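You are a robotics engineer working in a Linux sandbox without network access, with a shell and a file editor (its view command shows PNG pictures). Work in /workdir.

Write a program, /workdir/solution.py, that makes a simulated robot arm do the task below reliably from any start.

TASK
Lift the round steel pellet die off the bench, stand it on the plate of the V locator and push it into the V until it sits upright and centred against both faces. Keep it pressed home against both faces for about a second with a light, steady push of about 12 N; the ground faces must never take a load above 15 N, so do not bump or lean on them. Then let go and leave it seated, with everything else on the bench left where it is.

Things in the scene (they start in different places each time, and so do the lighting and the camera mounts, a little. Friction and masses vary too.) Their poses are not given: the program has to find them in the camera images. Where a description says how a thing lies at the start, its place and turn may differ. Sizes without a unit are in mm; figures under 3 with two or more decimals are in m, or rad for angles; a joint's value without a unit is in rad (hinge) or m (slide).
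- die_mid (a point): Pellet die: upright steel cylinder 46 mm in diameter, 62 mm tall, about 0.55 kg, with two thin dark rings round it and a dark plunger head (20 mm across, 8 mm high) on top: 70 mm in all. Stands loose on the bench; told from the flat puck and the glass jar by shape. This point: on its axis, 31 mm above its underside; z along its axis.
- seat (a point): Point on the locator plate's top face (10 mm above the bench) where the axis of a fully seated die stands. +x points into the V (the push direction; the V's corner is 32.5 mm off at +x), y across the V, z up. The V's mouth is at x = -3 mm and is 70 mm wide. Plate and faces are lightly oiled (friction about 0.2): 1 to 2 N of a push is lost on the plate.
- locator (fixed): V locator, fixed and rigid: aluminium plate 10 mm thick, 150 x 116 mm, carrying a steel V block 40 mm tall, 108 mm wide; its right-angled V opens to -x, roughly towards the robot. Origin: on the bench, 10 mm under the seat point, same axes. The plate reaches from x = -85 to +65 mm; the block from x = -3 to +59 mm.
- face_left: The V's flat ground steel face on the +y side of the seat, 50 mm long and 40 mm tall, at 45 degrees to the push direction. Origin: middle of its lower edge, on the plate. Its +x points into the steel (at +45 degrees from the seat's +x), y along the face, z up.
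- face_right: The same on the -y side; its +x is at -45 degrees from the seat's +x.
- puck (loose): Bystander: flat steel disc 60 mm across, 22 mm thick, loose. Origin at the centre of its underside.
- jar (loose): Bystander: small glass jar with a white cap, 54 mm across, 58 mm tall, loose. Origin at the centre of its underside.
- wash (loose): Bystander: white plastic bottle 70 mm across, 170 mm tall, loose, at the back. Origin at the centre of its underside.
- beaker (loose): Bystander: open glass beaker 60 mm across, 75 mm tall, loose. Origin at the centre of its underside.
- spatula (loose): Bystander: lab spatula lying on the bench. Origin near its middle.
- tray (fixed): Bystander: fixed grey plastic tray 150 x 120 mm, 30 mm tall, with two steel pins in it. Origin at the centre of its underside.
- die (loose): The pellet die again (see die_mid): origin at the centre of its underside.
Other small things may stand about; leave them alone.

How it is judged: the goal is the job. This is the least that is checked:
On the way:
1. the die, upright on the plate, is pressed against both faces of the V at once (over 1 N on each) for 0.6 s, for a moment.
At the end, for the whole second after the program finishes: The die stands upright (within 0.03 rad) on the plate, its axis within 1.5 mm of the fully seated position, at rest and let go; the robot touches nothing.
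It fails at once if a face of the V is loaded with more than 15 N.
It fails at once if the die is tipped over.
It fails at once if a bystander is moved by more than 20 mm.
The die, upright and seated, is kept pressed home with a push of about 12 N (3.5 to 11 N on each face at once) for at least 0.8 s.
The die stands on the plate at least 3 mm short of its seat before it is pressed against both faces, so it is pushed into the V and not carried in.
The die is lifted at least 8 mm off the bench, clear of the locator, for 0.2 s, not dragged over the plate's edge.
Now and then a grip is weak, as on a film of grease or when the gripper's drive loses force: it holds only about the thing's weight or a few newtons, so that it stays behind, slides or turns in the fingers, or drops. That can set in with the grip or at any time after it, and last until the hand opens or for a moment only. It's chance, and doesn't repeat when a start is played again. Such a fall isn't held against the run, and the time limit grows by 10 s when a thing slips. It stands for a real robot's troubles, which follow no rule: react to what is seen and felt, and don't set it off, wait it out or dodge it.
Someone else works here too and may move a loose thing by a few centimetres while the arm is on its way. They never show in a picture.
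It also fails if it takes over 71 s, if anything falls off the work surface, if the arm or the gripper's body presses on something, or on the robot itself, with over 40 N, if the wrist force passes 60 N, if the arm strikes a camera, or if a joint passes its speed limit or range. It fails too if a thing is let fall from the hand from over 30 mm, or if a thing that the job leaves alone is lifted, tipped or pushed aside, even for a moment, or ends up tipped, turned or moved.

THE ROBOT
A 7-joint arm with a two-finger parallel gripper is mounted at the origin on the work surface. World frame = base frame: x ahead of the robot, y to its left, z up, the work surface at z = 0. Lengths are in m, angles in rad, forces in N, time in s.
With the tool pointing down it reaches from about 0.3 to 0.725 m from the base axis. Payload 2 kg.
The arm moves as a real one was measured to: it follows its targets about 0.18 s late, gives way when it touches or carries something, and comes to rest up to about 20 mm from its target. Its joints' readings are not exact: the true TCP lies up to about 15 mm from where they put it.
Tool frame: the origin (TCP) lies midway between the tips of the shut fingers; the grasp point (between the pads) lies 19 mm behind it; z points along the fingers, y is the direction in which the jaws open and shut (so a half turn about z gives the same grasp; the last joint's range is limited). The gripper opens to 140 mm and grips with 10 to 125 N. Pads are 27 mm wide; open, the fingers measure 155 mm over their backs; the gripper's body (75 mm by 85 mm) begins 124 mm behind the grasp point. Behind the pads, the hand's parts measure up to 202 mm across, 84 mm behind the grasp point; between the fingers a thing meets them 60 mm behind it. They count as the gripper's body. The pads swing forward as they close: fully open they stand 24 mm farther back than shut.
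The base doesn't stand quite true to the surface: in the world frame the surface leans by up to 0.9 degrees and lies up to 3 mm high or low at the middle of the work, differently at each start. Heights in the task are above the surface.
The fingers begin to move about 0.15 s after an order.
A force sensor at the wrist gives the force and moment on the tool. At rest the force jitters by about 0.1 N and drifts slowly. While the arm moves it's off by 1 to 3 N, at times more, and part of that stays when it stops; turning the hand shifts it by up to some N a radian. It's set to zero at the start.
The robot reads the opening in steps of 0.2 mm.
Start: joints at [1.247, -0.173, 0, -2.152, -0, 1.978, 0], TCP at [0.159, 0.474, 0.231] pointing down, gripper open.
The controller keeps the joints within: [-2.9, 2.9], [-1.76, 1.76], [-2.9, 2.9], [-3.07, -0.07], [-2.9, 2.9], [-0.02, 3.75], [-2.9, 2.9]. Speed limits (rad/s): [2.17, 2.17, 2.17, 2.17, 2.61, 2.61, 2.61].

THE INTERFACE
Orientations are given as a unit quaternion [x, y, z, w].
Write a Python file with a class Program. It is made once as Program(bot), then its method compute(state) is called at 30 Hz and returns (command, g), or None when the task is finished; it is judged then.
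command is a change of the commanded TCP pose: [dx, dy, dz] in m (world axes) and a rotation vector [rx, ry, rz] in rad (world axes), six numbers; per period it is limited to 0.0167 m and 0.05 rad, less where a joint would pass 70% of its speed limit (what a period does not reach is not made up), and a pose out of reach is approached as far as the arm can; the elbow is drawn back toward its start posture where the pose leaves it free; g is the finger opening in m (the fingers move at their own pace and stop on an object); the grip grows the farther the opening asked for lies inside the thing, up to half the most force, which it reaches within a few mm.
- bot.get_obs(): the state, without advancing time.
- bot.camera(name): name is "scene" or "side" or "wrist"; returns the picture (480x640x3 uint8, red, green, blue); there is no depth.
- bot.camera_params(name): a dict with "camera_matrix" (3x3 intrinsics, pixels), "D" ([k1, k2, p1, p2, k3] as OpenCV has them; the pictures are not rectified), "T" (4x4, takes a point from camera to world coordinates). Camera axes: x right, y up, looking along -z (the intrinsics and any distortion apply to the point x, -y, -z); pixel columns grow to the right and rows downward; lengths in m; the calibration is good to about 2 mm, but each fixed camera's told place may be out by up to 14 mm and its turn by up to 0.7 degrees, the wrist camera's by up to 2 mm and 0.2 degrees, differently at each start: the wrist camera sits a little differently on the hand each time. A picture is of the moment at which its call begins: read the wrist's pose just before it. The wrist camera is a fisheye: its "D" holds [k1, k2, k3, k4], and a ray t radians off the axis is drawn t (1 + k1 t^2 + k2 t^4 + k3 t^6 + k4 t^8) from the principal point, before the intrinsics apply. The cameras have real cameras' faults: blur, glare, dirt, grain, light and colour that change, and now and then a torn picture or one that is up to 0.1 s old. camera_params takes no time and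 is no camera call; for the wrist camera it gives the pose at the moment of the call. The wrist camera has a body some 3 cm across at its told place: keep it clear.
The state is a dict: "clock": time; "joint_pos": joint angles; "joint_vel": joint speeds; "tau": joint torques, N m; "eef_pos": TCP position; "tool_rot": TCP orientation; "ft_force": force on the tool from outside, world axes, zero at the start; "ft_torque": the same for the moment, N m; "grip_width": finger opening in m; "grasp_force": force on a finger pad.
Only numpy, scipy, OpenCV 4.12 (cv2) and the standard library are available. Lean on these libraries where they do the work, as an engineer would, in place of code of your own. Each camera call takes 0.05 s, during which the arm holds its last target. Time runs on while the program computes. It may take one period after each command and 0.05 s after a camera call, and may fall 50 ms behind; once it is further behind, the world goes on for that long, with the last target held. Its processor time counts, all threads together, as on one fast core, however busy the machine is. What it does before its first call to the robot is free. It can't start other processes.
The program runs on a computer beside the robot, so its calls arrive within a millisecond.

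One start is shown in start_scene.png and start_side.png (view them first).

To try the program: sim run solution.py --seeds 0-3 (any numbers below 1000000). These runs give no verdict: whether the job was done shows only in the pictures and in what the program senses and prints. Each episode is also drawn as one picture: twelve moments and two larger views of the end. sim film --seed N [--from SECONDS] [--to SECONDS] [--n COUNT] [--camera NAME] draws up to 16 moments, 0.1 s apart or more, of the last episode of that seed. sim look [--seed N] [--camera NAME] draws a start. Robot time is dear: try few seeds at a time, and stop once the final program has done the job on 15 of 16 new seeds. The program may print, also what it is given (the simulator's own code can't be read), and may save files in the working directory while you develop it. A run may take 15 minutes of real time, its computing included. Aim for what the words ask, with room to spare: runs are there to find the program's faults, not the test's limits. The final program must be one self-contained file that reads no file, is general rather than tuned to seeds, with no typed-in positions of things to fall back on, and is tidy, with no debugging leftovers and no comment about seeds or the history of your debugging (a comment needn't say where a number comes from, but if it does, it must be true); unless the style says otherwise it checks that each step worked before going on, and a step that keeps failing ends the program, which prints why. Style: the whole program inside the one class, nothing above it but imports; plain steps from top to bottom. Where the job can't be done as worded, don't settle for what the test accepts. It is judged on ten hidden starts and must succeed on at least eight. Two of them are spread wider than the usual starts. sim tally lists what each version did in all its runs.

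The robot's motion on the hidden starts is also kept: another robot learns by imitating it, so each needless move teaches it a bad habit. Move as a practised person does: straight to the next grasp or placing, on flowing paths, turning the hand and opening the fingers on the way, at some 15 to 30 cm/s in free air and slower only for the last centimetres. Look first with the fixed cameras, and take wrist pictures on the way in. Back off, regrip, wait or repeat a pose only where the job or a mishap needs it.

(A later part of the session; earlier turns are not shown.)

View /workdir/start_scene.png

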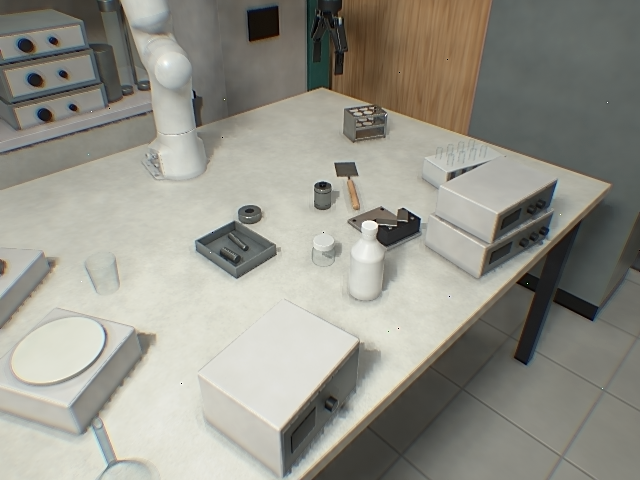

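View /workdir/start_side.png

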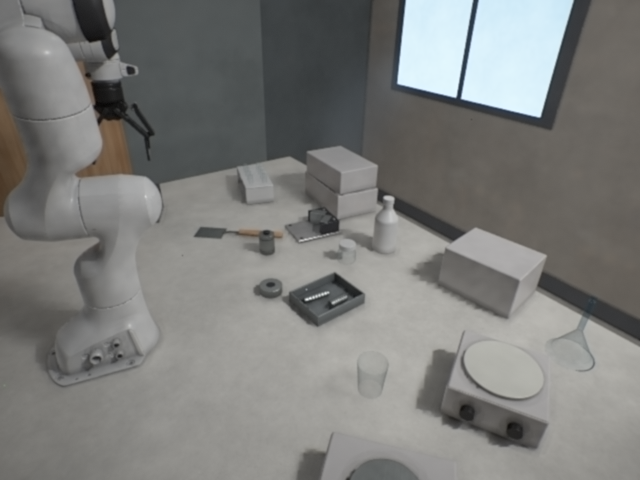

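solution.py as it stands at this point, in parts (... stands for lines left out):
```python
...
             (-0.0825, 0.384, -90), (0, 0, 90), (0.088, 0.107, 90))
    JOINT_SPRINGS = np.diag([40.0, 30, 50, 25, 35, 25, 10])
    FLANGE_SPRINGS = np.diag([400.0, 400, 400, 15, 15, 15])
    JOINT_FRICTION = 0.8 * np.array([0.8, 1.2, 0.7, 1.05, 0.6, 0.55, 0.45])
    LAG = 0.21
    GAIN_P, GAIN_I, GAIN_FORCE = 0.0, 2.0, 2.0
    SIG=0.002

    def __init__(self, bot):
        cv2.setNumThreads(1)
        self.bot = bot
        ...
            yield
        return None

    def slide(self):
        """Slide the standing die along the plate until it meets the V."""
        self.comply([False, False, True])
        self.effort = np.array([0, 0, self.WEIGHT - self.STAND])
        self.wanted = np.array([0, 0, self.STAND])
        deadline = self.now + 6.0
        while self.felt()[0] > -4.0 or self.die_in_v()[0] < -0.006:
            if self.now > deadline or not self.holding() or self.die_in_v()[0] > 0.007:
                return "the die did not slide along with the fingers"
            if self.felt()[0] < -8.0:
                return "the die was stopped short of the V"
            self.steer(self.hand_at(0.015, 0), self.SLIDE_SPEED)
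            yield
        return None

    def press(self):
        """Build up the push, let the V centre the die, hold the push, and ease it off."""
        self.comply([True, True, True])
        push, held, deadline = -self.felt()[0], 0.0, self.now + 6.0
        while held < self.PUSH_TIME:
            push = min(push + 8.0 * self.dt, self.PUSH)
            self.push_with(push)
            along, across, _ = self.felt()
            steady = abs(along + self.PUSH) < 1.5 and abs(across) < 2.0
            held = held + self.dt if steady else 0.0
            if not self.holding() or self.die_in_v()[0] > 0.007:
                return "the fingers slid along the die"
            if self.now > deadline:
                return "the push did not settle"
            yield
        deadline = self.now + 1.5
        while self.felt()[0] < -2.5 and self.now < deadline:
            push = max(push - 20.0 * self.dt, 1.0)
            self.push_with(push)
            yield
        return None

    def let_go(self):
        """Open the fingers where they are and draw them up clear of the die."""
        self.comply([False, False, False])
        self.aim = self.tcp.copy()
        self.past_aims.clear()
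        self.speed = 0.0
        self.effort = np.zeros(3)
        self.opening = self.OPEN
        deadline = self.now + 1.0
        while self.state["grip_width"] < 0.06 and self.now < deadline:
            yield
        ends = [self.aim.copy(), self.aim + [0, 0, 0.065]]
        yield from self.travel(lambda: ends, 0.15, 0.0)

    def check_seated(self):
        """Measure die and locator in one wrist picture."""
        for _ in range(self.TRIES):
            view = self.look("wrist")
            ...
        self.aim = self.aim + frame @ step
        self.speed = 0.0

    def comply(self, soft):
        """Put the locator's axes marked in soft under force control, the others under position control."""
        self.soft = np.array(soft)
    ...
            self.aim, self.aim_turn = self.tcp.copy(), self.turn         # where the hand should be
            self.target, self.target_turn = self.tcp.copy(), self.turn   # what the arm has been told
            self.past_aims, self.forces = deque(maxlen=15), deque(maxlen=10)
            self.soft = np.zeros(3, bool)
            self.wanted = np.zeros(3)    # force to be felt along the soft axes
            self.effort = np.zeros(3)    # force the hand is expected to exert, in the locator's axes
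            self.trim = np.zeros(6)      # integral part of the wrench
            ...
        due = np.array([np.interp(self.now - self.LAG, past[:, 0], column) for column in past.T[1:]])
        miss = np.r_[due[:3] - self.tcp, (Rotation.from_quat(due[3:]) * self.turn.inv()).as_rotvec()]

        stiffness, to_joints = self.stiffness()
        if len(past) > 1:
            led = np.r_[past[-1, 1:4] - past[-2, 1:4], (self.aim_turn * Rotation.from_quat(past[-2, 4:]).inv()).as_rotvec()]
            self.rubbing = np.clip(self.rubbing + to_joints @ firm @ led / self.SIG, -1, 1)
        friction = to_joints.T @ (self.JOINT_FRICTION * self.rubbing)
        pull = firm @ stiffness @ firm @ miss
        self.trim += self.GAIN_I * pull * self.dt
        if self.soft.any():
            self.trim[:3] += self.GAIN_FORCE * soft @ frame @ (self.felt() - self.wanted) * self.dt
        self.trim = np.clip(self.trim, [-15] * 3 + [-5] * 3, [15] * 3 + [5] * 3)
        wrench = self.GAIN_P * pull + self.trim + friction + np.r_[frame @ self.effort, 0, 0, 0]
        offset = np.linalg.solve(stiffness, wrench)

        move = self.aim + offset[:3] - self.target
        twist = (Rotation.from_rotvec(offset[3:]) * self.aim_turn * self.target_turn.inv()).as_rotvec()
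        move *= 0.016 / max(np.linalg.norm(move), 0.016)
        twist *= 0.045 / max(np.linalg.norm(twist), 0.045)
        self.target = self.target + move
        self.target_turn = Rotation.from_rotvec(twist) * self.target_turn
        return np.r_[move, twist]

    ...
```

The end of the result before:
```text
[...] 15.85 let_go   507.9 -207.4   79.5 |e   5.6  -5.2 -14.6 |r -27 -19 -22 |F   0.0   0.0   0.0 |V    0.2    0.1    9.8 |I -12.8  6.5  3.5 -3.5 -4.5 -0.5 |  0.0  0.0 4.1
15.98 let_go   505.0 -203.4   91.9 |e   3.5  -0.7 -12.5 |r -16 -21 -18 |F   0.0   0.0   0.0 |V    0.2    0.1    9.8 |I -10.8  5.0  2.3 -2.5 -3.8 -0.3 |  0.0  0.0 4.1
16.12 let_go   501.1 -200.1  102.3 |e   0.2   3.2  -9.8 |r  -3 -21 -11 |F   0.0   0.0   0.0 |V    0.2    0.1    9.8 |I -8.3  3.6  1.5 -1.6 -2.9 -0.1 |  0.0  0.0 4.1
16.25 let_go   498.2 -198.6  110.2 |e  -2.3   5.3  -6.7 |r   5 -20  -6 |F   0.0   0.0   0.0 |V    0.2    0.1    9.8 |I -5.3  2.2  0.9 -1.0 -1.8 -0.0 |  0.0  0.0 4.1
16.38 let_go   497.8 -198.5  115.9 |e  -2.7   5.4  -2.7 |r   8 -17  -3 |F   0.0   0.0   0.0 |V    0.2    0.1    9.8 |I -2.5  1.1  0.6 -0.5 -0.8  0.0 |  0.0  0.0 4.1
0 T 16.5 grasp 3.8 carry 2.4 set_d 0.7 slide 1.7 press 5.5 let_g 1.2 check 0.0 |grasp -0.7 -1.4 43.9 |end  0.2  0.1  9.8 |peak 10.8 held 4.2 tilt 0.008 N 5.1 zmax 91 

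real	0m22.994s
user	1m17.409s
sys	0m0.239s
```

```bash
cd /workdir; python3 - <<'E'
s=open('solution.py').read()
def rep(a,b):
    global s
    assert s.count(a)==1,(s.count(a),a); s=s.replace(a,b)
def between(a,b,new):
    global s
    i=s.index(a);j=s.index(b,i);s=s[:i]+new+s[j:]
between('    JOINT_FRICTION','    def __init__','''    JOINT_FRICTION = np.array([0.65, 0.95, 0.55, 0.85, 0.5, 0.45, 0.35])   # the part that is compensated, N m
    LAG = 0.18
    POSE_GAIN, FORCE_GAIN = 2.0, 2.5   # integral gains, 1/s
    SIG=0.002; VS=0.1; FF=0.9; RAMP=8.0; TB=0.012

''')
between('    def slide(self)','    def check_seated','''    def slide(self):
        """Slide the standing die along the plate until it meets the V."""
        self.soft = np.array([False, False, True])
        self.effort = np.array([0, 0, self.WEIGHT - self.STAND])
        self.wanted = np.array([0, 0, self.STAND])
        self.free_trim = self.trim.copy()
        deadline = self.now + 6.0
        while self.felt()[0] > -3.5 or self.die_in_v()[0] < -0.006:
            if self.now > deadline or not self.holding() or self.die_in_v()[0] > 0.007:
                return "the die did not slide along with the fingers"
            if self.felt()[0] < -8.0:
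                return "the die was stopped short of the V"
            self.steer(self.hand_at(0.015, 0), self.SLIDE_SPEED)
            yield
        return None

    def press(self):
        """Build up the push, let the V centre the die, hold the push, and ease it off."""
        self.soft = np.array([True, True, True])
        self.wanted[0] = self.felt()[0]
        held, deadline = 0.0, self.now + 6.0
        while held < self.PUSH_TIME:
            self.ramp_push(self.PUSH, self.RAMP)
            along, across, _ = self.felt()
            steady = abs(along + self.PUSH) < 1.5 and abs(across) < 2.5
            held = held + self.dt if steady else 0.0
            if not self.holding() or self.die_in_v()[0] > 0.007:
                return "the fingers slid along the die"
            if self.now > deadline:
                return "the push did not settle"
            yield
        deadline = self.now + 1.5
        while self.felt()[0] < -4.0 and self.now < deadline:
            self.ramp_push(0.0, 20.0)
            yield
        return None

    def let_go(self):
        """Open the fingers where they are and draw them up clear of the die."""
        if self.soft.any():
            self.soft = np.zeros(3, bool)
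            self.aim, self.trim = self.tcp.copy(), self.free_trim
            self.past_aims.clear()
        self.speed = 0.0
        self.effort = np.zeros(3)
        self.opening = self.OPEN
        deadline = self.now + 1.0
        while self.state["grip_width"] < 0.06 and self.now < deadline:
            yield
        ends = [self.aim.copy(), self.aim + [0, 0, 0.065]]
        yield from self.travel(lambda: ends, 0.15, 0.0)

''')
between('    def comply','    def sense','''    def ramp_push(self, push, rate):
        change = np.clip(push + self.wanted[0], -rate * self.dt, rate * self.dt)
        self.wanted[0] -= change
        self.effort[0] += self.FF * change

''')
between('        stiffness, to_joints = self.stiffness()','        move = self.aim','''        stiffness, to_joints = self.stiffness()
        led = np.zeros(6)
        if len(past) > 1:
            led = np.r_[past[-1, 1:4] - past[-2, 1:4], (self.aim_turn * Rotation.from_quat(past[-2, 4:]).inv()).as_rotvec()]
        self.rubbing = np.clip(self.rubbing + to_joints @ firm @ led / self.SIG, -1, 1)
        if self.soft.all():
            miss[3:] -= np.clip(miss[3:], -self.TB, self.TB)
        haste = np.linalg.norm(self.aim - due[:3]) / self.LAG / self.VS
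        self.trim += self.POSE_GAIN / (1 + haste ** 2) * firm @ stiffness @ firm @ miss * self.dt
        if self.soft.any():
            self.past_wanted.append(self.wanted.copy())
            excess = self.felt() - self.past_wanted[0]
            excess -= np.clip(excess, [-0.2, -0.5, -1.0], [0.2, 0.5, 1.0])
            self.trim[:3] += self.FORCE_GAIN * soft @ frame @ excess * self.dt
        self.trim = np.clip(self.trim, [-20] * 3 + [-7] * 3, [20] * 3 + [7] * 3)
        wrench = self.trim + to_joints.T @ (self.JOINT_FRICTION * self.rubbing) + np.r_[frame @ self.effort, 0, 0, 0]
        offset = np.linalg.solve(stiffness, wrench)

''')
rep("            self.soft = np.zeros(3, bool)\n            self.wanted","            self.past_wanted = deque(maxlen=6)\n            self.soft = np.zeros(3, bool)\n            self.wanted")
open('solution.py','w').write(s)
E
cd dev; export OMP_NUM_THREADS=1; python3 loc.py "{}" "dict(FF=.6)" "dict(POSE_GAIN=3,VS=.06)" "dict(SIG=.0007,VS=10)"; python3 loc.py 6 3 | tail -n +32
```

```text
{}
0 T 13.7 grasp 3.8 carry 2.3 set_d 0.6 slide 1.6 press 3.0 let_g 1.2 |grasp -2.8 -2.0 41.9 |end  0.1  0.1  9.7 |peak 7.9 held 1.4 tilt 0.009 N 6.2 zmax 90 
1 T 13.3 grasp 3.3 carry 1.9 set_d 0.7 slide 1.8 press 3.1 let_g 1.2 check 0.0 |grasp  0.0  0.1 43.7 |end -0.1  0.3  9.6 |peak 8.6 held 2.5 tilt 0.015 N 5.4 zmax 91 
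2 T 13.6 grasp 3.8 carry 2.0 set_d 0.6 slide 1.7 press 3.1 let_g 1.2 |grasp -1.4 -1.0 42.5 |end  0.1  0.0  9.6 |peak 6.0 held 2.1 tilt 0.009 N 5.7 zmax 88 
3 T 13.3 grasp 3.6 carry 2.0 set_d 0.7 slide 1.8 press 2.9 let_g 1.2 |grasp -0.5 -3.5 42.5 |end  0.1  0.2  9.6 |peak 7.5 held 2.2 tilt 0.014 N 6.2 zmax 86 
4 T 14.1 grasp 3.5 carry 1.6 set_d 0.7 slide 1.5 press 4.4 let_g 1.2 check 0.0 |grasp  0.3 -1.0 41.3 |end -0.0  0.3  9.6 |peak 7.3 held 3.3 tilt 0.013 N 6.3 zmax 90 
5 T 14.2 grasp 3.9 carry 2.6 set_d 0.7 slide 1.8 press 2.9 let_g 1.2 |grasp -1.7 -0.9 41.3 |end -0.0  0.0  9.6 |peak 7.1 held 2.2 tilt 0.011 N 7.3 zmax 89 
6 T 17.3 grasp 5.4 carry 2.8 set_d 0.9 slide 1.7 press 4.2 let_g 1.2 |grasp -0.7 -2.1 43.3 |end -0.1  0.1  9.6 |peak 8.9 held 3.7 tilt 0.017 N 6.1 zmax 95 
7 T 13.2 grasp 3.8 carry 2.2 set_d 0.6 slide 1.4 press 2.7 let_g 1.2 |grasp -0.9 -3.2 43.1 |end  0.2  0.1  9.6 |peak 6.6 held 1.9 tilt 0.007 N 4.4 zmax 89 
dict(FF=.6)
0 T 14.0 grasp 3.8 carry 2.3 set_d 0.6 slide 1.6 press 3.3 let_g 1.2 |grasp -2.8 -2.0 41.9 |end  0.2  0.1  9.7 |peak 7.7 held 1.5 tilt 0.010 N 6.0 zmax 90 
1 T 13.6 grasp 3.3 carry 1.9 set_d 0.7 slide 1.8 press 3.4 let_g 1.2 check 0.0 |grasp  0.0  0.1 43.7 |end -0.1  0.3  9.6 |peak 8.6 held 2.7 tilt 0.015 N 5.4 zmax 91 
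2 T 14.0 grasp 3.8 carry 2.0 set_d 0.6 slide 1.7 press 3.5 let_g 1.2 |grasp -1.4 -1.0 42.5 |end  0.1  0.0  9.6 |peak 6.0 held 2.3 tilt 0.009 N 5.7 zmax 88 
3 T 13.8 grasp 3.6 carry 2.0 set_d 0.7 slide 1.8 press 3.3 let_g 1.2 |grasp -0.5 -3.5 42.5 |end  0.1  0.2  9.6 |peak 7.5 held 2.5 tilt 0.014 N 6.2 zmax 86 
4 T 13.0 grasp 3.5 carry 1.6 set_d 0.7 slide 1.5 press 3.3 let_g 1.2 check 0.0 |grasp  0.3 -1.0 41.3 |end -0.0  0.3  9.6 |peak 7.2 held 2.1 tilt 0.013 N 6.5 zmax 90 
5 T 14.5 grasp 3.9 carry 2.6 set_d 0.7 slide 1.8 press 3.2 let_g 1.2 |grasp -1.7 -0.9 41.3 |end -0.0  0.0  9.6 |peak 7.0 held 2.4 tilt 0.011 N 7.3 zmax 89 
6 T 16.2 grasp 5.4 carry 2.8 set_d 0.9 slide 1.7 press 3.0 let_g 1.2 check 0.0 |grasp -0.7 -2.1 43.3 |end -0.0  0.0  9.6 |peak 8.8 held 2.6 tilt 0.017 N 6.4 zmax 95 
7 T 13.4 grasp 3.8 carry 2.2 set_d 0.6 slide 1.4 press 2.9 let_g 1.2 |grasp -0.9 -3.2 43.1 |end  0.2  0.1  9.7 |peak 6.5 held 2.1 tilt 0.007 N 6.4 zmax 89 
dict(POSE_GAIN=3,VS=.06)
0 T 13.7 grasp 3.8 carry 2.3 set_d 0.6 slide 1.6 press 3.0 let_g 1.2 |grasp -2.3 -2.2 41.6 |end  0.1  0.1  9.7 |peak 7.0 held 1.7 tilt 0.010 N 5.7 zmax 90 
1 T 13.0 grasp 3.3 carry 1.9 set_d 0.7 slide 1.7 press 3.0 let_g 1.2 |grasp  0.1  0.1 43.7 |end -0.1  0.3  9.6 |peak 7.5 held 2.3 tilt 0.013 N 5.2 zmax 91 
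2 T 13.6 grasp 3.8 carry 2.0 set_d 0.6 slide 1.6 press 3.1 let_g 1.2 |grasp -1.1 -1.0 42.4 |end  0.1  0.0  9.6 |peak 5.8 held 2.2 tilt 0.008 N 5.7 zmax 88 
3 T 13.4 grasp 3.6 carry 2.0 set_d 0.8 slide 1.8 press 3.0 let_g 1.2 |grasp -0.3 -3.5 42.5 |end  0.0  0.2  9.6 |peak 7.7 held 2.1 tilt 0.014 N 6.1 zmax 86 
4 T 12.6 grasp 3.5 carry 1.6 set_d 0.7 slide 1.4 press 3.0 let_g 1.2 |grasp  0.5 -0.9 41.3 |end  0.1  0.3  9.6 |peak 7.1 held 2.0 tilt 0.012 N 5.6 zmax 90 
5 T 14.2 grasp 3.9 carry 2.6 set_d 0.7 slide 1.8 press 2.9 let_g 1.2 |grasp -1.5 -1.0 41.3 |end -0.0  0.0  9.6 |peak 7.1 held 2.1 tilt 0.011 N 7.3 zmax 90 
6 T 16.8 grasp 5.0 carry 2.8 set_d 0.8 slide 1.7 press 4.0 let_g 1.2 |grasp -1.7 -1.8 44.1 |end -0.0  0.0  9.6 |peak 10.1 held 4.1 tilt 0.021 N 6.5 zmax 95 
7 T 13.2 grasp 3.8 carry 2.2 set_d 0.6 slide 1.4 press 2.7 let_g 1.2 |grasp -0.7 -3.2 43.1 |end  0.2  0.1  9.7 |peak 6.7 held 1.9 tilt 0.007 N 4.0 zmax 89 
dict(SIG=.0007,VS=10)
0 T 13.6 grasp 3.7 carry 2.4 set_d 0.7 slide 1.5 press 2.9 let_g 1.2 |grasp -0.2 -1.5 42.3 |end  0.1  0.0  9.7 |peak 7.6 held 1.2 tilt 0.007 N 6.2 zmax 95 
1 T 13.1 grasp 3.3 carry 1.9 set_d 0.6 slide 1.8 press 3.1 let_g 1.2 |grasp -0.8 -0.0 43.7 |end -0.1  0.3  9.6 |peak 8.3 held 2.3 tilt 0.015 N 5.5 zmax 98 
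2 T 13.6 grasp 3.8 carry 2.0 set_d 0.6 slide 1.7 press 3.1 let_g 1.2 |grasp  0.2 -0.6 42.5 |end  0.0  0.0  9.7 |peak 6.0 held 2.1 tilt 0.008 N 5.6 zmax 94 
3 T 13.3 grasp 3.6 carry 2.0 set_d 0.5 slide 1.9 press 2.9 let_g 1.2 |grasp -0.2 -2.1 42.2 |end  0.1  0.2  9.6 |peak 7.1 held 2.4 tilt 0.013 N 5.8 zmax 95 
4 T 14.3 grasp 3.5 carry 1.6 set_d 0.7 slide 1.5 press 4.6 let_g 1.2 check 0.0 |grasp  1.4 -0.2 41.3 |end -0.0  0.3  9.6 |peak 7.1 held 3.6 tilt 0.013 N 6.2 zmax 97 
5 T 14.2 grasp 3.9 carry 2.6 set_d 0.7 slide 1.8 press 2.9 let_g 1.2 |grasp -0.2 -0.2 41.4 |end  0.0  0.0  9.6 |peak 7.3 held 2.1 tilt 0.011 N 7.5 zmax 95 
6 T 16.5 grasp 3.9 carry 2.8 set_d 0.8 slide 1.7 press 4.9 let_g 1.2 |grasp  1.5 -3.5 41.4 |end  0.1  0.1  9.6 |peak 10.4 held 4.4 tilt 0.012 N 6.2 zmax 97 
7 T 13.4 grasp 3.8 carry 2.2 set_d 0.7 slide 1.6 press 2.8 let_g 1.2 |grasp  0.6 -2.4 43.0 |end  0.2  0.1  9.6 |peak 7.1 held 2.0 tilt 0.008 N 5.5 zmax 94 
 3.80 grasp    460.8 -121.9   87.7 |e   0.1  -4.8  13.5 |r  -5   2  -3 |F   0.0   0.0   0.0 |V -278.9 -354.4    0.0 |I  5.3 -2.3 -2.9  0.6  1.5  0.1 |  0.0  0.0 0.0
 3.95 grasp    462.7 -121.2   78.4 |e   2.0  -4.6  14.6 |r  -6   2  -2 |F   0.0   0.0   0.0 |V -278.9 -354.4    0.0 |I  4.6 -1.9 -2.9  0.5  1.3  0.1 |  0.0  0.0 0.0
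 4.05 grasp    462.8 -121.1   72.3 |e   2.2  -4.6  15.6 |r  -6   2  -2 |F   0.0   0.0   0.0 |V -278.9 -354.4    0.0 |I  4.1 -1.7 -3.1  0.5  1.1  0.1 |  0.0  0.0 0.0
 4.20 grasp    462.6 -120.2   61.4 |e   2.2  -3.6  13.1 |r  -4  -0  -1 |F   0.0   0.0   0.0 |V -278.9 -354.4    0.0 |I  3.5 -1.4 -3.3  0.4  0.9  0.1 |  0.0  0.0 0.0
 4.30 grasp    461.7 -120.5   54.7 |e   1.3  -3.7   8.4 |r  -4   1  -2 |F   0.0   0.0   0.0 |V -278.9 -354.4    0.0 |I  3.2 -1.2 -3.6  0.4  0.7  0.1 |  0.0  0.0 0.0
 4.45 grasp    460.4 -121.1   46.2 |e   0.3  -4.1   1.3 |r  -6   4  -1 |F   0.0   0.0   0.0 |V -278.9 -354.4    0.0 |I  2.7 -0.8 -3.6  0.3  0.6  0.1 |  0.0  0.0 0.0
 4.55 grasp    459.6 -121.1   43.2 |e  -0.3  -3.9  -1.3 |r  -9   8  -0 |F   0.0   0.0   0.0 |V -278.9 -354.4    0.0 |I  2.2 -0.5 -3.2  0.3  0.4  0.1 |  0.0  0.0 0.0
 4.65 grasp    459.4 -120.2   42.0 |e  -0.2  -2.9  -2.3 |r -10   9   2 |F   0.0   0.0   0.0 |V -278.9 -354.4    0.0 |I  1.6 -0.4 -2.7  0.3  0.3  0.1 |  0.0  0.0 0.0
 4.75 grasp    459.4 -119.4   41.7 |e  -0.0  -2.2  -2.5 |r -10   9   3 |F   0.0   0.0   0.0 |V -278.9 -354.4    0.0 |I  1.1 -0.4 -2.2  0.3  0.1  0.1 |  0.0  0.0 0.0
 4.85 grasp    459.4 -119.4   41.7 |e   0.1  -2.2  -2.5 |r  -9   9   2 |F   0.0   0.0   0.0 |V -278.9 -354.4    0.0 |I  0.5 -0.4 -1.7  0.4 -0.1  0.1 |  0.0  0.0 0.0
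 4.95 grasp    459.4 -119.7   41.7 |e  -0.1  -2.5  -2.5 |r  -9   8   1 |F   0.0   0.0   0.0 |V -278.9 -354.4    0.0 |I -0.1 -0.3 -1.2  0.4 -0.3  0.1 |  0.0  0.0 0.0
 5.05 grasp    459.3 -120.1   41.6 |e  -0.2  -2.8  -2.5 |r  -9   8  -0 |F   0.0   0.0   0.0 |V -278.9 -354.4    0.0 |I -0.7 -0.2 -0.7  0.4 -0.4  0.1 |  0.0  0.0 0.0
 5.15 grasp    459.2 -120.3   41.6 |e  -0.3  -3.0  -2.5 |r  -8   8  -1 |F   0.0   0.0   0.0 |V -278.9 -354.4    0.0 |I -1.3 -0.1 -0.2  0.4 -0.6  0.1 |  0.0  0.0 0.0
 5.25 grasp    459.2 -120.3   41.6 |e  -0.3  -3.0  -2.6 |r  -8   8  -2 |F   0.0   0.0   0.0 |V -278.9 -354.4    0.0 |I -1.9  0.1  0.4  0.4 -0.8  0.1 |  0.0  0.0 0.0
 5.35 grasp    459.2 -120.2   41.5 |e  -0.3  -2.9  -2.6 |r  -8   8  -2 |F   0.0   0.0   0.0 |V -278.9 -354.4    0.0 |I -2.5  0.2  0.9  0.4 -1.0  0.1 |  0.0  0.0 0.0
 5.45 grasp    459.3 -120.0   41.5 |e  -0.2  -2.8  -2.6 |r  -7   8  -2 |F   0.0   0.0   0.0 |V -278.9 -354.4    0.0 |I -3.1  0.4  1.5  0.3 -1.1  0.1 |  0.0  0.0 0.0
 5.55 grasp    459.3 -119.9   41.5 |e  -0.2  -2.7  -2.7 |r  -7   8  -2 |F   0.0   0.0   0.0 |V -278.9 -354.4    0.0 |I -3.8  0.5  2.1  0.3 -1.3  0.2 |  0.0  0.0 0.0
 5.65 grasp    459.3 -119.9   41.4 |e  -0.2  -2.7  -2.7 |r  -7   7  -2 |F   0.0   0.0   0.0 |V -278.9 -354.4    0.0 |I -4.5  0.7  2.7  0.2 -1.5  0.2 |  0.0  0.0 0.0
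 5.75 grasp    459.3 -119.9   41.4 |e  -0.1  -2.6  -2.7 |r  -7   7  -2 |F   0.0   0.0   0.0 |V -278.9 -354.4    0.0 |I -5.1  0.9  3.3  0.2 -1.7  0.2 |  0.0  0.0 0.0
 5.85 grasp    459.4 -119.8   41.6 |e   0.0  -2.6  -2.5 |r  -7   7  -1 |F   0.0   0.0   0.0 |V -278.9 -354.4    0.0 |I -5.8  1.0  3.9  0.1 -1.9  0.2 |  0.0  0.0 0.0
 5.95 grasp    459.6 -119.5   42.0 |e   0.2  -2.3  -2.1 |r  -6   6  -1 |F   0.0   0.0   0.0 |V -278.9 -354.4    0.0 |I -6.4  1.2  4.4  0.1 -2.0  0.2 |  0.0  0.0 0.0
 6.05 grasp    459.7 -119.0   42.5 |e   0.4  -1.9  -1.6 |r  -5   4  -1 |F   0.0   0.0   0.0 |V -278.9 -354.4    0.0 |I -7.0  1.3  4.9  0.0 -2.2  0.2 |  0.0  0.0 0.0
 6.15 grasp    459.7 -118.5   43.0 |e   0.6  -1.4  -1.1 |r  -3   2  -1 |F   0.0   0.0   0.0 |V -278.9 -354.4    0.0 |I -7.4  1.4  5.2 -0.0 -2.3  0.2 |  0.0  0.0 0.0
 6.25 carry    459.6 -118.0   43.5 |e   0.6  -0.9  -1.2 |r  -2   0  -0 |F   0.3  -0.2  -3.3 |V -279.1 -356.0   -0.1 |I -7.7  1.5  5.5 -0.1 -2.4  0.2 |  0.0  0.0 2.4
 6.35 carry    458.9 -117.7   43.1 |e  -0.0  -0.5  -6.6 |r  -1   0  -0 |F   0.0  -0.1  -5.2 |V -279.4 -355.5   -0.1 |I -8.0  1.6  5.8 -0.1 -2.4  0.2 |  0.0  0.0 0.6
 6.45 carry    457.2 -116.2   44.0 |e  -1.5   1.0 -15.7 |r   4   1   1 |F   0.0   0.0  -5.7 |V -281.2 -352.8    1.4 |I -8.0  1.6  6.0 -0.2 -2.4  0.2 |  0.0  0.0 0.0
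 6.55 carry    455.4 -114.3   47.8 |e  -3.8   2.0 -26.7 |r   9   3   8 |F   0.0   0.0  -5.7 |V -282.1 -350.4    6.4 |I -8.1  1.7  6.2 -0.2 -2.4  0.2 |  0.0  0.0 0.0
 6.65 carry    454.9 -112.1   56.3 |e  -6.9   0.1 -37.5 |r  12   3  13 |F   0.0   0.0  -5.7 |V -281.6 -347.9   16.6 |I -8.2  1.7  6.6 -0.3 -2.4  0.1 |  0.0  0.0 0.0
 6.80 carry    456.7 -106.1   79.8 |e -15.8 -10.7 -39.2 |r  17   2  15 |F   0.0   0.0  -5.7 |V -277.1 -341.5   42.1 |I -8.4  1.7  7.0 -0.4 -2.5  0.1 |  0.0  0.0 0.0
 6.90 carry    460.2  -99.2   98.4 |e -23.4 -21.7 -25.9 |r  21  -5  14 |F   0.0   0.0  -5.7 |V -271.0 -334.6   60.6 |I -8.5  1.8  7.4 -0.5 -2.5  0.1 |  0.0  0.0 0.0
 7.00 carry    465.8  -86.1  117.3 |e -28.0 -28.1  -7.0 |r  27 -13  10 |F   0.0   0.0  -5.7 |V -260.3 -321.8   78.8 |I -8.5  1.9  7.6 -0.6 -2.4  0.1 |  0.0  0.0 0.0
 7.10 carry    475.2  -69.4  130.5 |e -27.8 -31.9   6.2 |r  24 -22   9 |F   0.0   0.0  -5.7 |V -245.5 -307.6   89.6 |I -8.4  2.0  7.5 -0.7 -2.4  0.0 |  0.0  0.0 0.0
 7.20 carry    484.9  -48.3  136.6 |e -26.3 -31.5  12.3 |r  19 -31  10 |F   0.0   0.0  -5.7 |V -231.0 -288.5   94.1 |I -8.0  2.2  7.3 -0.8 -2.3  0.0 |  0.0  0.0 0.0
 7.30 carry    491.6  -24.7  138.1 |e -27.0 -28.1  13.8 |r  19 -33  12 |F   0.0   0.0  -5.7 |V -218.7 -267.4   94.7 |I -7.5  2.2  7.0 -0.8 -2.1  0.0 |  0.0  0.0 0.0
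 7.40 carry    498.0   -2.0  137.4 |e -28.2 -25.3  13.1 |r  20 -32  13 |F   0.0   0.0  -5.7 |V -206.7 -247.6   93.7 |I -7.0  2.3  6.7 -0.8 -1.9  0.0 |  0.0  0.0 0.0
 7.50 carry    505.4   19.3  136.1 |e -29.0 -24.2  11.7 |r  20 -29  14 |F   0.0   0.0  -5.7 |V -194.0 -229.4   92.4 |I -6.4  2.3  6.5 -0.8 -1.7  0.0 |  0.0  0.0 0.0
 7.60 carry    513.8   39.6  134.8 |e -28.9 -24.2  10.4 |r  19 -29  14 |F   0.0   0.0  -5.7 |V -180.5 -212.1   91.2 |I -5.9  2.3  6.3 -0.8 -1.6  0.0 |  0.0  0.0 0.0
 7.70 carry    521.5   59.5  133.8 |e -29.5 -24.5   9.5 |r  18 -25  14 |F   0.0   0.0  -5.7 |V -168.7 -194.8   90.3 |I -5.3  2.4  6.1 -0.8 -1.4  0.0 |  0.0  0.0 0.0
 7.80 carry    528.0   79.4  133.5 |e -31.5 -24.5   9.1 |r  19 -18  14 |F   0.0   0.0  -5.7 |V -157.4 -177.3   90.2 |I -4.8  2.4  5.9 -0.8 -1.2  0.0 |  0.0  0.0 0.0
 7.90 carry    535.4   99.4  133.6 |e -32.4 -24.6   9.3 |r  19 -14  14 |F   0.0   0.0  -5.7 |V -145.0 -159.9   90.4 |I -4.3  2.5  5.7 -0.8 -1.0  0.0 |  0.0  0.0 0.0
 8.00 carry    543.3  119.4  133.8 |e -32.9 -24.8   9.5 |r  18 -12  13 |F   0.0   0.0  -5.7 |V -132.2 -142.6   90.6 |I -3.8  2.5  5.6 -0.8 -0.9  0.0 |  0.0  0.0 0.0
 8.10 carry    551.3  139.5  133.9 |e -33.3 -25.1   9.5 |r  17 -10  12 |F   0.0   0.0  -5.7 |V -119.3 -125.4   90.6 |I -3.3  2.6  5.4 -0.8 -0.7  0.0 |  0.0  0.0 0.0
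 8.20 carry    559.3  159.4  133.8 |e -33.5 -25.2   9.5 |r  16  -9  12 |F   0.0   0.0  -5.7 |V -106.5 -108.3   90.4 |I -2.9  2.7  5.2 -0.9 -0.6 -0.0 |  0.0  0.0 0.0
 8.35 carry    571.4  189.1  133.5 |e -30.3 -27.1   8.1 |r  14  -7  11 |F   0.0   0.0  -5.7 |V  -87.5  -83.3   90.0 |I -2.1  2.8  5.0 -0.9 -0.3 -0.0 |  0.0  0.0 0.0
 8.45 carry    578.5  205.6  132.7 |e -29.0 -29.0   6.9 |r  11  -6  11 |F   0.0   0.0  -5.7 |V  -76.8  -69.5   89.3 |I -1.5  3.0  4.8 -0.9 -0.1 -0.0 |  0.0  0.0 0.0
 8.60 carry    587.7  234.3  133.3 |e -26.6 -24.0   9.5 |r  10  -3   9 |F   0.0   0.0  -5.7 |V  -60.8  -43.7   90.1 |I -0.6  3.3  4.6 -1.0  0.2 -0.0 |  0.0  0.0 0.0
 8.70 carry    592.9  251.6  133.3 |e -24.9 -18.9  15.5 |r   8  -3   9 |F   0.0   0.0  -5.7 |V  -51.6  -28.9   89.9 |I  0.2  3.6  4.4 -1.1  0.4 -0.0 |  0.0  0.0 0.0
 8.85 carry    602.0  276.0  130.4 |e -17.8  -7.6  26.4 |r   8  -7   7 |F   0.0   0.0  -5.7 |V  -36.0   -8.9   85.6 |I  1.6  4.0  3.9 -1.2  0.9 -0.0 |  0.0  0.0 0.0
 8.95 carry    607.6  286.8  124.3 |e -12.6  -1.8  29.7 |r   6  -9   8 |F   0.0   0.0  -5.7 |V  -29.0   -1.1   78.5 |I  2.5  4.1  3.5 -1.3  1.2 -0.0 |  0.0  0.0 0.0
 9.10 carry    612.8  297.0  108.5 |e  -7.5   4.9  26.6 |r   3  -5   9 |F   0.0   0.0  -5.7 |V  -22.1    6.0   61.6 |I  3.8  4.1  2.6 -1.2  1.6 -0.0 |  0.0  0.0 0.0
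 9.20 carry    615.7  299.6   97.0 |e  -4.8   6.3  21.5 |r   0  -2  10 |F   0.0   0.0  -5.7 |V  -19.0    7.0   50.3 |I  4.5  3.9  2.0 -1.1  1.8 -0.1 |  0.0  0.0 0.0
 9.35 carry    619.0  299.3   80.2 |e  -2.8   5.1  11.6 |r   0  -0   5 |F   0.0   0.0  -5.7 |V  -16.5    5.1   34.2 |I  5.0  3.4  1.4 -0.9  1.9 -0.1 |  0.0  0.0 0.0
 9.45 set_dow  620.4  297.5   72.3 |e  -2.0   2.9   6.3 |r  -1   1   2 |F   0.0   0.0  -5.7 |V  -15.8    3.1   27.3 |I  5.3  3.1  1.3 -0.8  2.0 -0.1 |  0.0  0.0 0.0
 9.55 set_dow  621.6  296.3   67.2 |e  -1.2   1.4   3.6 |r  -1   2  -1 |F   0.0   0.0  -5.7 |V  -15.0    1.8   22.8 |I  5.4  2.9  1.3 -0.8  2.0 -0.1 |  0.0  0.0 0.0
 9.65 set_dow  622.4  295.7   64.2 |e  -0.7   0.6   3.1 |r  -1   2  -2 |F   0.0   0.0  -5.7 |V  -14.4    1.3   20.3 |I  5.4  2.8  1.4 -0.7  2.0 -0.0 |  0.0  0.0 0.0
 9.75 set_dow  622.9  295.8   62.5 |e  -0.2   0.6   4.0 |r   1   2  -3 |F   0.0   0.0  -5.7 |V  -13.9    1.5   18.8 |I  5.3  2.7  1.5 -0.7  2.0 -0.0 |  0.0  0.0 0.0
 9.85 set_dow  623.2  296.4   61.3 |e   0.3   1.1   5.3 |r   2   1  -3 |F   0.0   0.0  -5.7 |V  -13.4    2.1   17.6 |I  5.2  2.6  1.4 -0.7  1.9 -0.0 |  0.0  0.0 0.0
 9.95 set_dow  623.5  297.0   59.9 |e   0.8   1.6   6.3 |r   4  -0  -2 |F   0.0   0.0  -5.7 |V  -12.9    2.6   16.1 |I  4.9  2.5  1.3 -0.7  1.8 -0.0 |  0.0  0.0 0.0
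10.05 set_dow  623.9  297.4   57.9 |e   1.2   1.9   6.9 |r   4  -1  -2 |F   0.0   0.0  -5.7 |V  -12.4    2.9   13.9 |I  4.7  2.3  1.1 -0.6  1.7 -0.0 |  0.0  0.0 0.0
10.15 set_dow  624.3  297.7   55.4 |e   1.6   2.1   6.9 |r   5  -1  -2 |F   0.0   0.0  -5.7 |V  -12.0    3.0   11.3 |I  4.3  2.1  0.8 -0.6  1.5  0.0 |  0.0  0.0 0.0
10.25 slide    624.6  297.8   52.8 |e   1.6   2.1   4.4 |r   5  -1  -2 |F  -1.1  -0.0   1.2 |V  -11.5    3.1    9.6 |I  3.9  1.9  0.7 -0.6  1.3  0.0 |  0.0  0.0 6.9
10.35 slide    625.2  297.9   53.0 |e   0.7   2.1   2.1 |r   5  -3  -3 |F  -0.9  -0.4   3.8 |V  -11.0    3.1    9.5 |I  3.4  1.7  0.7 -0.6  1.2  0.0 |  0.0  0.0 9.6
10.45 slide    625.3  298.0   53.0 |e  -0.5   2.1   1.0 |r   7  -2  -3 |F  -0.0  -0.2   0.7 |V  -11.0    3.1    9.7 |I  3.0  1.5  1.0 -0.6  1.0  0.0 |  0.0  0.0 6.4
10.55 slide    625.4  297.9   53.0 |e  -1.8   2.0   0.5 |r   8  -1  -4 |F  -0.3  -0.2   0.6 |V  -10.9    3.1    9.7 |I  2.8  1.4  1.0 -0.7  1.0  0.0 |  0.0  0.0 6.3
10.65 slide    625.5  297.9   53.0 |e  -3.1   2.0   0.2 |r   9   1  -4 |F  -0.6  -0.3   0.6 |V  -10.9    3.1    9.7 |I  2.8  1.4  1.0 -0.8  0.9  0.0 |  0.0  0.0 6.4
10.75 slide    625.7  297.9   53.0 |e  -4.4   2.0   0.1 |r   9   4  -4 |F  -0.9  -0.3   0.7 |V  -10.9    3.1    9.7 |I  2.8  1.5  1.0 -0.9  0.9  0.0 |  0.0  0.0 6.4
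10.85 slide    626.1  298.1   53.0 |e  -5.4   2.0   0.1 |r   9   6  -4 |F  -1.0  -0.1   0.5 |V  -10.4    3.2    9.7 |I  3.0  1.6  1.0 -1.0  0.9  0.1 |  0.0  0.0 6.3
10.95 slide    627.1  298.5   53.0 |e  -5.7   2.1   0.0 |r   9   7  -3 |F  -1.0  -0.0   0.5 |V   -9.0    3.3    9.7 |I  3.2  1.8  1.0 -1.1  0.8  0.1 |  0.0  0.0 6.2
11.05 slide    628.7  299.0   53.0 |e  -5.4   2.2   0.0 |r   8   6  -1 |F  -1.0   0.0   0.5 |V   -7.2    3.3    9.7 |I  3.4  1.8  1.0 -1.2  0.8  0.1 |  0.0  0.0 6.2
11.15 slide    630.5  299.5   53.0 |e  -4.9   2.2   0.0 |r   7   5   0 |F  -1.0   0.1   0.5 |V   -5.3    3.2    9.7 |I  3.6  1.9  1.0 -1.3  0.8  0.1 |  0.0  0.0 6.2
11.25 slide    632.4  299.8   53.0 |e  -4.4   2.1   0.0 |r   6   4   1 |F  -1.0   0.1   0.5 |V   -3.3    3.0    9.7 |I  3.7  1.9  1.0 -1.4  0.9  0.0 |  0.0  0.0 6.2
11.35 slide    633.9  299.9   53.0 |e  -4.3   1.7  -0.0 |r   4   4   2 |F  -1.7   0.0   0.8 |V   -2.3    2.5    9.7 |I  3.9  2.0  1.0 -1.4  0.9  0.0 |  1.2  0.0 6.5
11.45 slide    634.6  299.6   53.0 |e  -5.2   1.2  -0.0 |r   3   6   3 |F  -2.0  -0.2   0.9 |V   -1.8    1.9    9.7 |I  4.0  2.0  1.0 -1.4  0.8  0.0 |  1.5  0.0 6.6
11.55 slide    635.5  299.1   53.0 |e  -5.8   0.5  -0.0 |r   2   7   4 |F  -2.3  -0.4   0.9 |V   -1.0    1.1    9.7 |I  4.2  2.0  1.0 -1.5  0.8  0.0 |  1.9  0.0 6.6
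11.65 slide    636.7  298.5   53.0 |e  -6.2  -0.4  -0.0 |r   1   8   4 |F  -3.7   0.5   1.3 |V   -0.0    0.1    9.7 |I  4.3  2.1  1.0 -1.5  0.8 -0.0 |  2.3  1.5 6.9
11.75 slide    637.1  298.3   53.0 |e  -7.3  -0.6   0.0 |r   1  11   4 |F  -3.7  -0.3   1.3 |V   -0.1    0.2    9.7 |I  4.5  2.3  1.0 -1.5  0.8 -0.0 |  2.8  1.8 6.7
11.85 slide    637.2  298.4   53.0 |e  -8.6  -0.6   0.0 |r   1  14   5 |F  -4.5  -0.4   1.3 |V   -0.1    0.2    9.7 |I  4.8  2.5  1.0 -1.6  0.8 -0.1 |  3.3  2.4 6.6
11.95 press    637.3  298.4   53.0 |e  -5.4  -0.4  -0.0 |r   0  16   5 |F  -5.3  -0.5   1.4 |V   -0.1    0.2    9.7 |I  4.4  2.4  1.0 -1.5  0.6 -0.1 |  3.9  2.9 6.6
12.05 press    637.4  298.4   52.9 |e  -2.5  -0.2  -0.0 |r   0  18   5 |F  -4.9  -0.3   2.4 |V   -0.1    0.1    9.6 |I  3.4  2.1  1.0 -1.5  0.4 -0.1 |  3.7  3.0 7.4
12.15 press    637.3  298.4   52.9 |e  -1.2  -0.1  -0.0 |r  -0  18   6 |F  -4.3  -0.1   2.7 |V   -0.1    0.1    9.6 |I  3.5  2.1  1.1 -1.4  0.1 -0.1 |  3.4  2.9 7.7
12.25 press    637.4  298.4   52.9 |e  -0.5  -0.0  -0.0 |r  -1  18   7 |F  -5.9  -0.1   2.7 |V   -0.1    0.1    9.6 |I  3.8  2.2  1.2 -1.3 -0.2 -0.1 |  3.9  3.2 7.7
12.35 press    637.4  298.4   52.9 |e  -0.2  -0.0  -0.0 |r  -1  18   7 |F  -7.5  -0.2   2.7 |V    0.0    0.1    9.6 |I  3.8  2.2  1.4 -1.3 -0.4 -0.1 |  4.6  3.6 7.8
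12.45 press    637.5  298.5   52.9 |e  -0.1  -0.0  -0.0 |r  -2  18   8 |F  -8.9  -0.2   2.8 |V    0.1    0.0    9.6 |I  3.8  2.2  1.5 -1.2 -0.7 -0.1 |  5.3  4.4 7.9
12.55 press    637.6  298.5   52.9 |e   0.0  -0.0  -0.0 |r  -2  17   9 |F -10.1  -0.3   2.7 |V    0.2    0.0    9.6 |I  3.7  2.2  1.7 -1.2 -0.9 -0.1 |  5.9  5.2 7.9
12.65 press    637.6  298.5   52.9 |e   0.0   0.0  -0.0 |r  -3  17   9 |F -11.1  -0.3   2.7 |V    0.2    0.0    9.6 |I  3.5  2.1  1.9 -1.1 -1.1 -0.1 |  6.5  5.8 7.9
12.75 press    637.7  298.5   52.9 |e   0.0   0.0  -0.0 |r  -3  17  10 |F -12.1  -0.4   2.6 |V    0.3    0.0    9.6 |I  3.2  2.1  2.1 -1.1 -1.3 -0.1 |  7.1  6.4 7.9
12.85 press    637.7  298.5   52.9 |e   0.0   0.0   0.0 |r  -4  17  10 |F -13.0  -0.4   2.6 |V    0.3    0.0    9.6 |I  2.9  2.0  2.2 -1.0 -1.4 -0.1 |  7.6  6.9 7.9
12.95 press    637.7  298.6   52.9 |e   0.0   0.0   0.0 |r  -4  17  11 |F -13.8  -0.5   2.6 |V    0.4   -0.0    9.6 |I  2.6  1.9  2.3 -1.0 -1.6 -0.1 |  8.2  7.4 7.9
13.05 press    637.8  298.6   52.9 |e   0.0   0.0   0.0 |r  -4  16  12 |F -14.2  -0.5   2.5 |V    0.4   -0.0    9.6 |I  2.3  1.8  2.5 -1.0 -1.7 -0.1 |  8.5  7.7 7.8
13.15 press    637.8  298.6   52.9 |e   0.0   0.0   0.0 |r  -5  16  12 |F -14.3  -0.6   2.4 |V    0.4   -0.0    9.6 |I  2.1  1.8  2.5 -0.9 -1.9 -0.1 |  8.6  7.7 7.8
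13.25 press    637.8  298.6   52.9 |e   0.0   0.0   0.0 |r  -5  16  12 |F -14.4  -0.6   2.3 |V    0.4   -0.0    9.6 |I  1.8  1.7  2.6 -0.9 -2.0 -0.1 |  8.7  7.8 7.7
13.35 press    637.8  298.6   52.9 |e   0.0   0.0   0.0 |r  -6  16  13 |F -14.4  -0.7   2.2 |V    0.4   -0.0    9.6 |I  1.5  1.6  2.7 -0.9 -2.1 -0.1 |  8.8  7.9 7.7
13.45 press    637.8  298.6   52.9 |e   0.0   0.0   0.0 |r  -6  16  13 |F -14.4  -0.7   2.2 |V    0.4   -0.0    9.6 |I  1.2  1.5  2.7 -0.9 -2.2 -0.1 |  8.8  7.9 7.6
13.55 press    637.8  298.6   52.9 |e   0.0   0.0   0.0 |r  -6  16  14 |F -14.4  -0.7   2.1 |V    0.4   -0.0    9.6 |I  1.0  1.4  2.7 -0.8 -2.3 -0.1 |  8.9  8.0 7.6
13.65 press    637.8  298.6   52.9 |e   0.0   0.0   0.0 |r  -6  16  14 |F -14.4  -0.7   2.1 |V    0.4   -0.0    9.6 |I  0.7  1.3  2.7 -0.8 -2.4 -0.1 |  8.9  8.0 7.6
13.75 press    637.8  298.6   52.9 |e   0.0   0.0   0.0 |r  -6  16  14 |F -14.4  -0.7   2.1 |V    0.4   -0.0    9.6 |I  0.5  1.3  2.7 -0.8 -2.5 -0.1 |  8.9  8.0 7.6
13.85 press    637.8  298.6   52.9 |e   0.0   0.0   0.0 |r  -6  16  14 |F -14.4  -0.7   2.0 |V    0.4   -0.0    9.6 |I  0.2  1.2  2.7 -0.8 -2.6 -0.2 |  8.9  8.1 7.5
13.95 press    637.8  298.6   52.9 |e   0.0   0.0   0.0 |r  -6  16  15 |F -14.4  -0.7   2.0 |V    0.5   -0.0    9.6 |I -0.1  1.1  2.7 -0.8 -2.7 -0.2 |  8.9  8.1 7.5
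14.05 press    637.8  298.6   52.9 |e   0.0   0.0   0.0 |r  -6  16  15 |F -14.4  -0.7   2.0 |V    0.5   -0.1    9.6 |I -0.4  1.0  2.7 -0.7 -2.8 -0.2 |  8.9  8.1 7.5
14.15 press    637.8  298.6   52.9 |e   0.0   0.0   0.0 |r  -7  16  15 |F -14.4  -0.7   1.9 |V    0.5   -0.1    9.6 |I -0.7  0.9  2.7 -0.7 -2.9 -0.2 |  8.9  8.1 7.5
14.25 press    637.8  298.6   52.9 |e   0.0   0.0   0.0 |r  -7  16  15 |F -14.3  -0.7   1.9 |V    0.5   -0.1    9.6 |I -0.9  0.8  2.7 -0.7 -3.0 -0.2 |  8.9  8.1 7.4
14.35 press    637.8  298.6   52.9 |e  -0.0   0.0   0.0 |r  -7  16  15 |F -14.3  -0.7   1.9 |V    0.5   -0.1    9.6 |I -1.2  0.8  2.7 -0.7 -3.1 -0.2 |  8.9  8.1 7.4
14.45 press    637.8  298.6   52.9 |e  -0.0   0.0   0.0 |r  -7  16  15 |F -14.3  -0.7   1.9 |V    0.5   -0.1    9.6 |I -1.4  0.7  2.7 -0.7 -3.2 -0.2 |  8.9  8.1 7.4
14.55 press    637.8  298.6   52.9 |e   0.0   0.0   0.0 |r  -7  16  15 |F -14.2  -0.7   1.8 |V    0.5   -0.1    9.6 |I -1.7  0.6  2.7 -0.7 -3.2 -0.3 |  8.9  8.1 7.4
14.65 press    637.8  298.6   52.9 |e  -0.0   0.0   0.0 |r  -7  16  15 |F -14.2  -0.7   1.8 |V    0.5   -0.1    9.6 |I -1.9  0.5  2.7 -0.7 -3.3 -0.3 |  8.9  8.1 7.4
14.75 press    637.8  298.6   52.9 |e  -0.0   0.0   0.0 |r  -7  16  15 |F -14.2  -0.7   1.8 |V    0.5   -0.1    9.6 |I -2.2  0.5  2.7 -0.6 -3.4 -0.3 |  8.9  8.1 7.4
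14.85 press    637.8  298.6   52.9 |e  -0.0   0.0   0.0 |r  -7  16  15 |F -14.2  -0.7   1.8 |V    0.5   -0.1    9.6 |I -2.4  0.4  2.7 -0.6 -3.5 -0.3 |  8.9  8.1 7.3
14.95 press    637.8  298.6   52.9 |e  -0.0   0.0   0.0 |r  -7  16  15 |F -14.2  -0.6   1.7 |V    0.5   -0.1    9.6 |I -2.6  0.3  2.7 -0.6 -3.6 -0.3 |  8.9  8.1 7.3
15.05 press    637.8  298.6   52.9 |e  -0.0   0.0   0.0 |r  -7  16  15 |F -14.2  -0.6   1.7 |V    0.5   -0.1    9.6 |I -2.8  0.3  2.7 -0.6 -3.7 -0.3 |  8.9  8.1 7.3
15.15 press    637.8  298.6   52.9 |e   0.0   0.0   0.0 |r  -7  16  15 |F -14.2  -0.6   1.7 |V    0.5   -0.1    9.6 |I -3.1  0.2  2.7 -0.6 -3.7 -0.4 |  8.9  8.1 7.3
15.25 press    637.8  298.6   52.9 |e   0.0   0.0   0.0 |r  -7  16  15 |F -14.2  -0.6   1.7 |V    0.5   -0.1    9.6 |I -3.3  0.1  2.7 -0.6 -3.8 -0.4 |  8.9  8.1 7.3
15.35 press    637.8  298.6   52.9 |e   0.0  -0.0   0.0 |r  -7  16  15 |F -14.2  -0.6   1.7 |V    0.5   -0.1    9.6 |I -3.5  0.0  2.7 -0.6 -3.9 -0.4 |  8.9  8.1 7.3
15.45 press    637.8  298.6   52.9 |e   0.0  -0.0   0.0 |r  -7  16  15 |F -14.2  -0.6   1.7 |V    0.5   -0.1    9.6 |I -3.8 -0.0  2.7 -0.5 -4.0 -0.4 |  8.9  8.1 7.3
15.55 press    637.8  298.7   52.9 |e  -0.0   0.0  -0.0 |r  -7  16  15 |F -13.5  -0.7   1.9 |V    0.4   -0.1    9.6 |I -3.9 -0.1  2.7 -0.5 -4.1 -0.4 |  8.7  7.9 7.4
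15.65 press    637.7  298.6   52.9 |e  -0.0  -0.0   0.0 |r  -7  16  16 |F -11.6  -0.7   1.3 |V    0.4   -0.1    9.6 |I -4.1 -0.1  2.7 -0.5 -4.1 -0.4 |  8.0  7.4 7.1
15.75 press    637.7  298.6   53.0 |e  -0.0  -0.0   0.0 |r  -7  16  15 |F  -9.8  -0.6   1.0 |V    0.3   -0.1    9.7 |I -4.2 -0.2  2.7 -0.5 -4.2 -0.5 |  7.4  6.8 6.8
15.85 press    637.6  298.6   53.0 |e  -0.1  -0.0   0.0 |r  -7  16  15 |F  -8.0  -0.6   0.7 |V    0.3   -0.1    9.7 |I -4.5 -0.2  2.7 -0.5 -4.3 -0.5 |  6.6  5.9 6.7
15.95 press    637.5  298.6   53.0 |e  -0.1   0.0   0.0 |r  -7  16  14 |F  -6.2  -0.6   0.5 |V    0.2   -0.1    9.7 |I -4.8 -0.3  2.7 -0.5 -4.4 -0.5 |  5.6  4.8 6.3
16.05 press    637.4  298.6   53.0 |e  -0.1   0.0   0.0 |r  -7  16  14 |F  -4.4  -0.5   0.3 |V    0.1   -0.1    9.7 |I -5.1 -0.4  2.7 -0.4 -4.5 -0.5 |  4.4  3.6 6.1
16.15 let_go   637.4  298.5   53.0 |e  -0.0  -0.0   0.0 |r  -7  16  13 |F  -3.3  -3.0   1.9 |V   -0.0    0.0    9.7 |I  2.2  1.1  0.4 -0.2  0.6 -0.0 |  4.6  1.9 7.3
16.25 let_go   637.3  298.5   52.9 |e  -0.1  -0.0  -0.1 |r  -4  17  12 |F   0.0   0.0   0.0 |V   -0.1    0.1    9.6 |I  0.3  0.2  0.2  0.2 -0.3 -0.1 |  0.0  0.0 7.6
16.35 let_go   638.8  299.0   52.8 |e   1.4   0.1  -1.8 |r   1  13  10 |F   0.0   0.0   0.0 |V   -0.1    0.1    9.6 |I -1.6 -0.5 -0.1  0.5 -1.2 -0.2 |  0.0  0.0 7.6
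16.45 let_go   640.6  299.4   53.1 |e   3.3  -0.0  -8.2 |r   2   8   9 |F   0.0   0.0   0.0 |V   -0.1    0.1    9.6 |I -3.4 -1.2 -0.2  0.7 -1.9 -0.2 |  0.0  0.0 7.6
16.55 let_go   641.5  300.0   55.1 |e   4.4   0.3 -17.5 |r   3   5   9 |F   0.0   0.0   0.0 |V   -0.1    0.1    9.6 |I -4.6 -1.6 -0.3  0.8 -2.4 -0.2 |  0.0  0.0 7.6
16.65 let_go   643.6  300.7   60.9 |e   6.5   0.5 -22.9 |r   4  -3   7 |F   0.0   0.0   0.0 |V   -0.1    0.1    9.6 |I -5.4 -1.8 -0.2  0.9 -2.7 -0.3 |  0.0  0.0 7.6
16.75 let_go   645.5  301.1   70.4 |e   8.5   0.4 -23.0 |r   3 -12  -0 |F   0.0   0.0   0.0 |V   -0.1    0.1    9.6 |I -6.1 -2.0  0.0  0.9 -2.9 -0.3 |  0.0  0.0 7.6
16.85 let_go   644.4  301.5   82.1 |e   7.5   1.0 -19.4 |r   2 -15  -4 |F   0.0   0.0   0.0 |V   -0.1    0.1    9.6 |I -6.5 -2.2  0.3  0.9 -2.9 -0.3 |  0.0  0.0 7.6
16.95 let_go   641.9  301.9   94.0 |e   5.2   2.1 -14.0 |r   4 -14  -6 |F   0.0   0.0   0.0 |V   -0.1    0.1    9.6 |I -6.6 -2.3  0.6  0.9 -2.9 -0.3 |  0.0  0.0 7.6
17.05 let_go   639.4  301.8  104.4 |e   2.8   2.6  -8.5 |r   5 -13  -6 |F   0.0   0.0   0.0 |V   -0.1    0.1    9.6 |I -6.4 -2.3  0.7  0.8 -2.7 -0.2 |  0.0  0.0 7.6
17.15 let_go   637.5  301.1  112.4 |e   0.7   2.4  -3.9 |r   6 -12  -6 |F   0.0   0.0   0.0 |V   -0.1    0.1    9.6 |I -5.6 -2.1  0.6  0.7 -2.4 -0.2 |  0.0  0.0 7.6
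17.25 let_go   636.1  300.1  117.7 |e  -0.9   1.8  -0.3 |r   7 -10  -6 |F   0.0   0.0   0.0 |V   -0.1    0.1    9.6 |I -4.6 -1.7  0.5  0.5 -1.9 -0.2 |  0.0  0.0 7.6
6 T 17.3 grasp 5.4 carry 2.8 set_d 0.9 slide 1.7 press 4.2 let_g 1.2 |grasp -0.7 -2.1 43.3 |end -0.1  0.1  9.6 |peak 8.9 held 3.7 tilt 0.017 N 6.1 zmax 95
```

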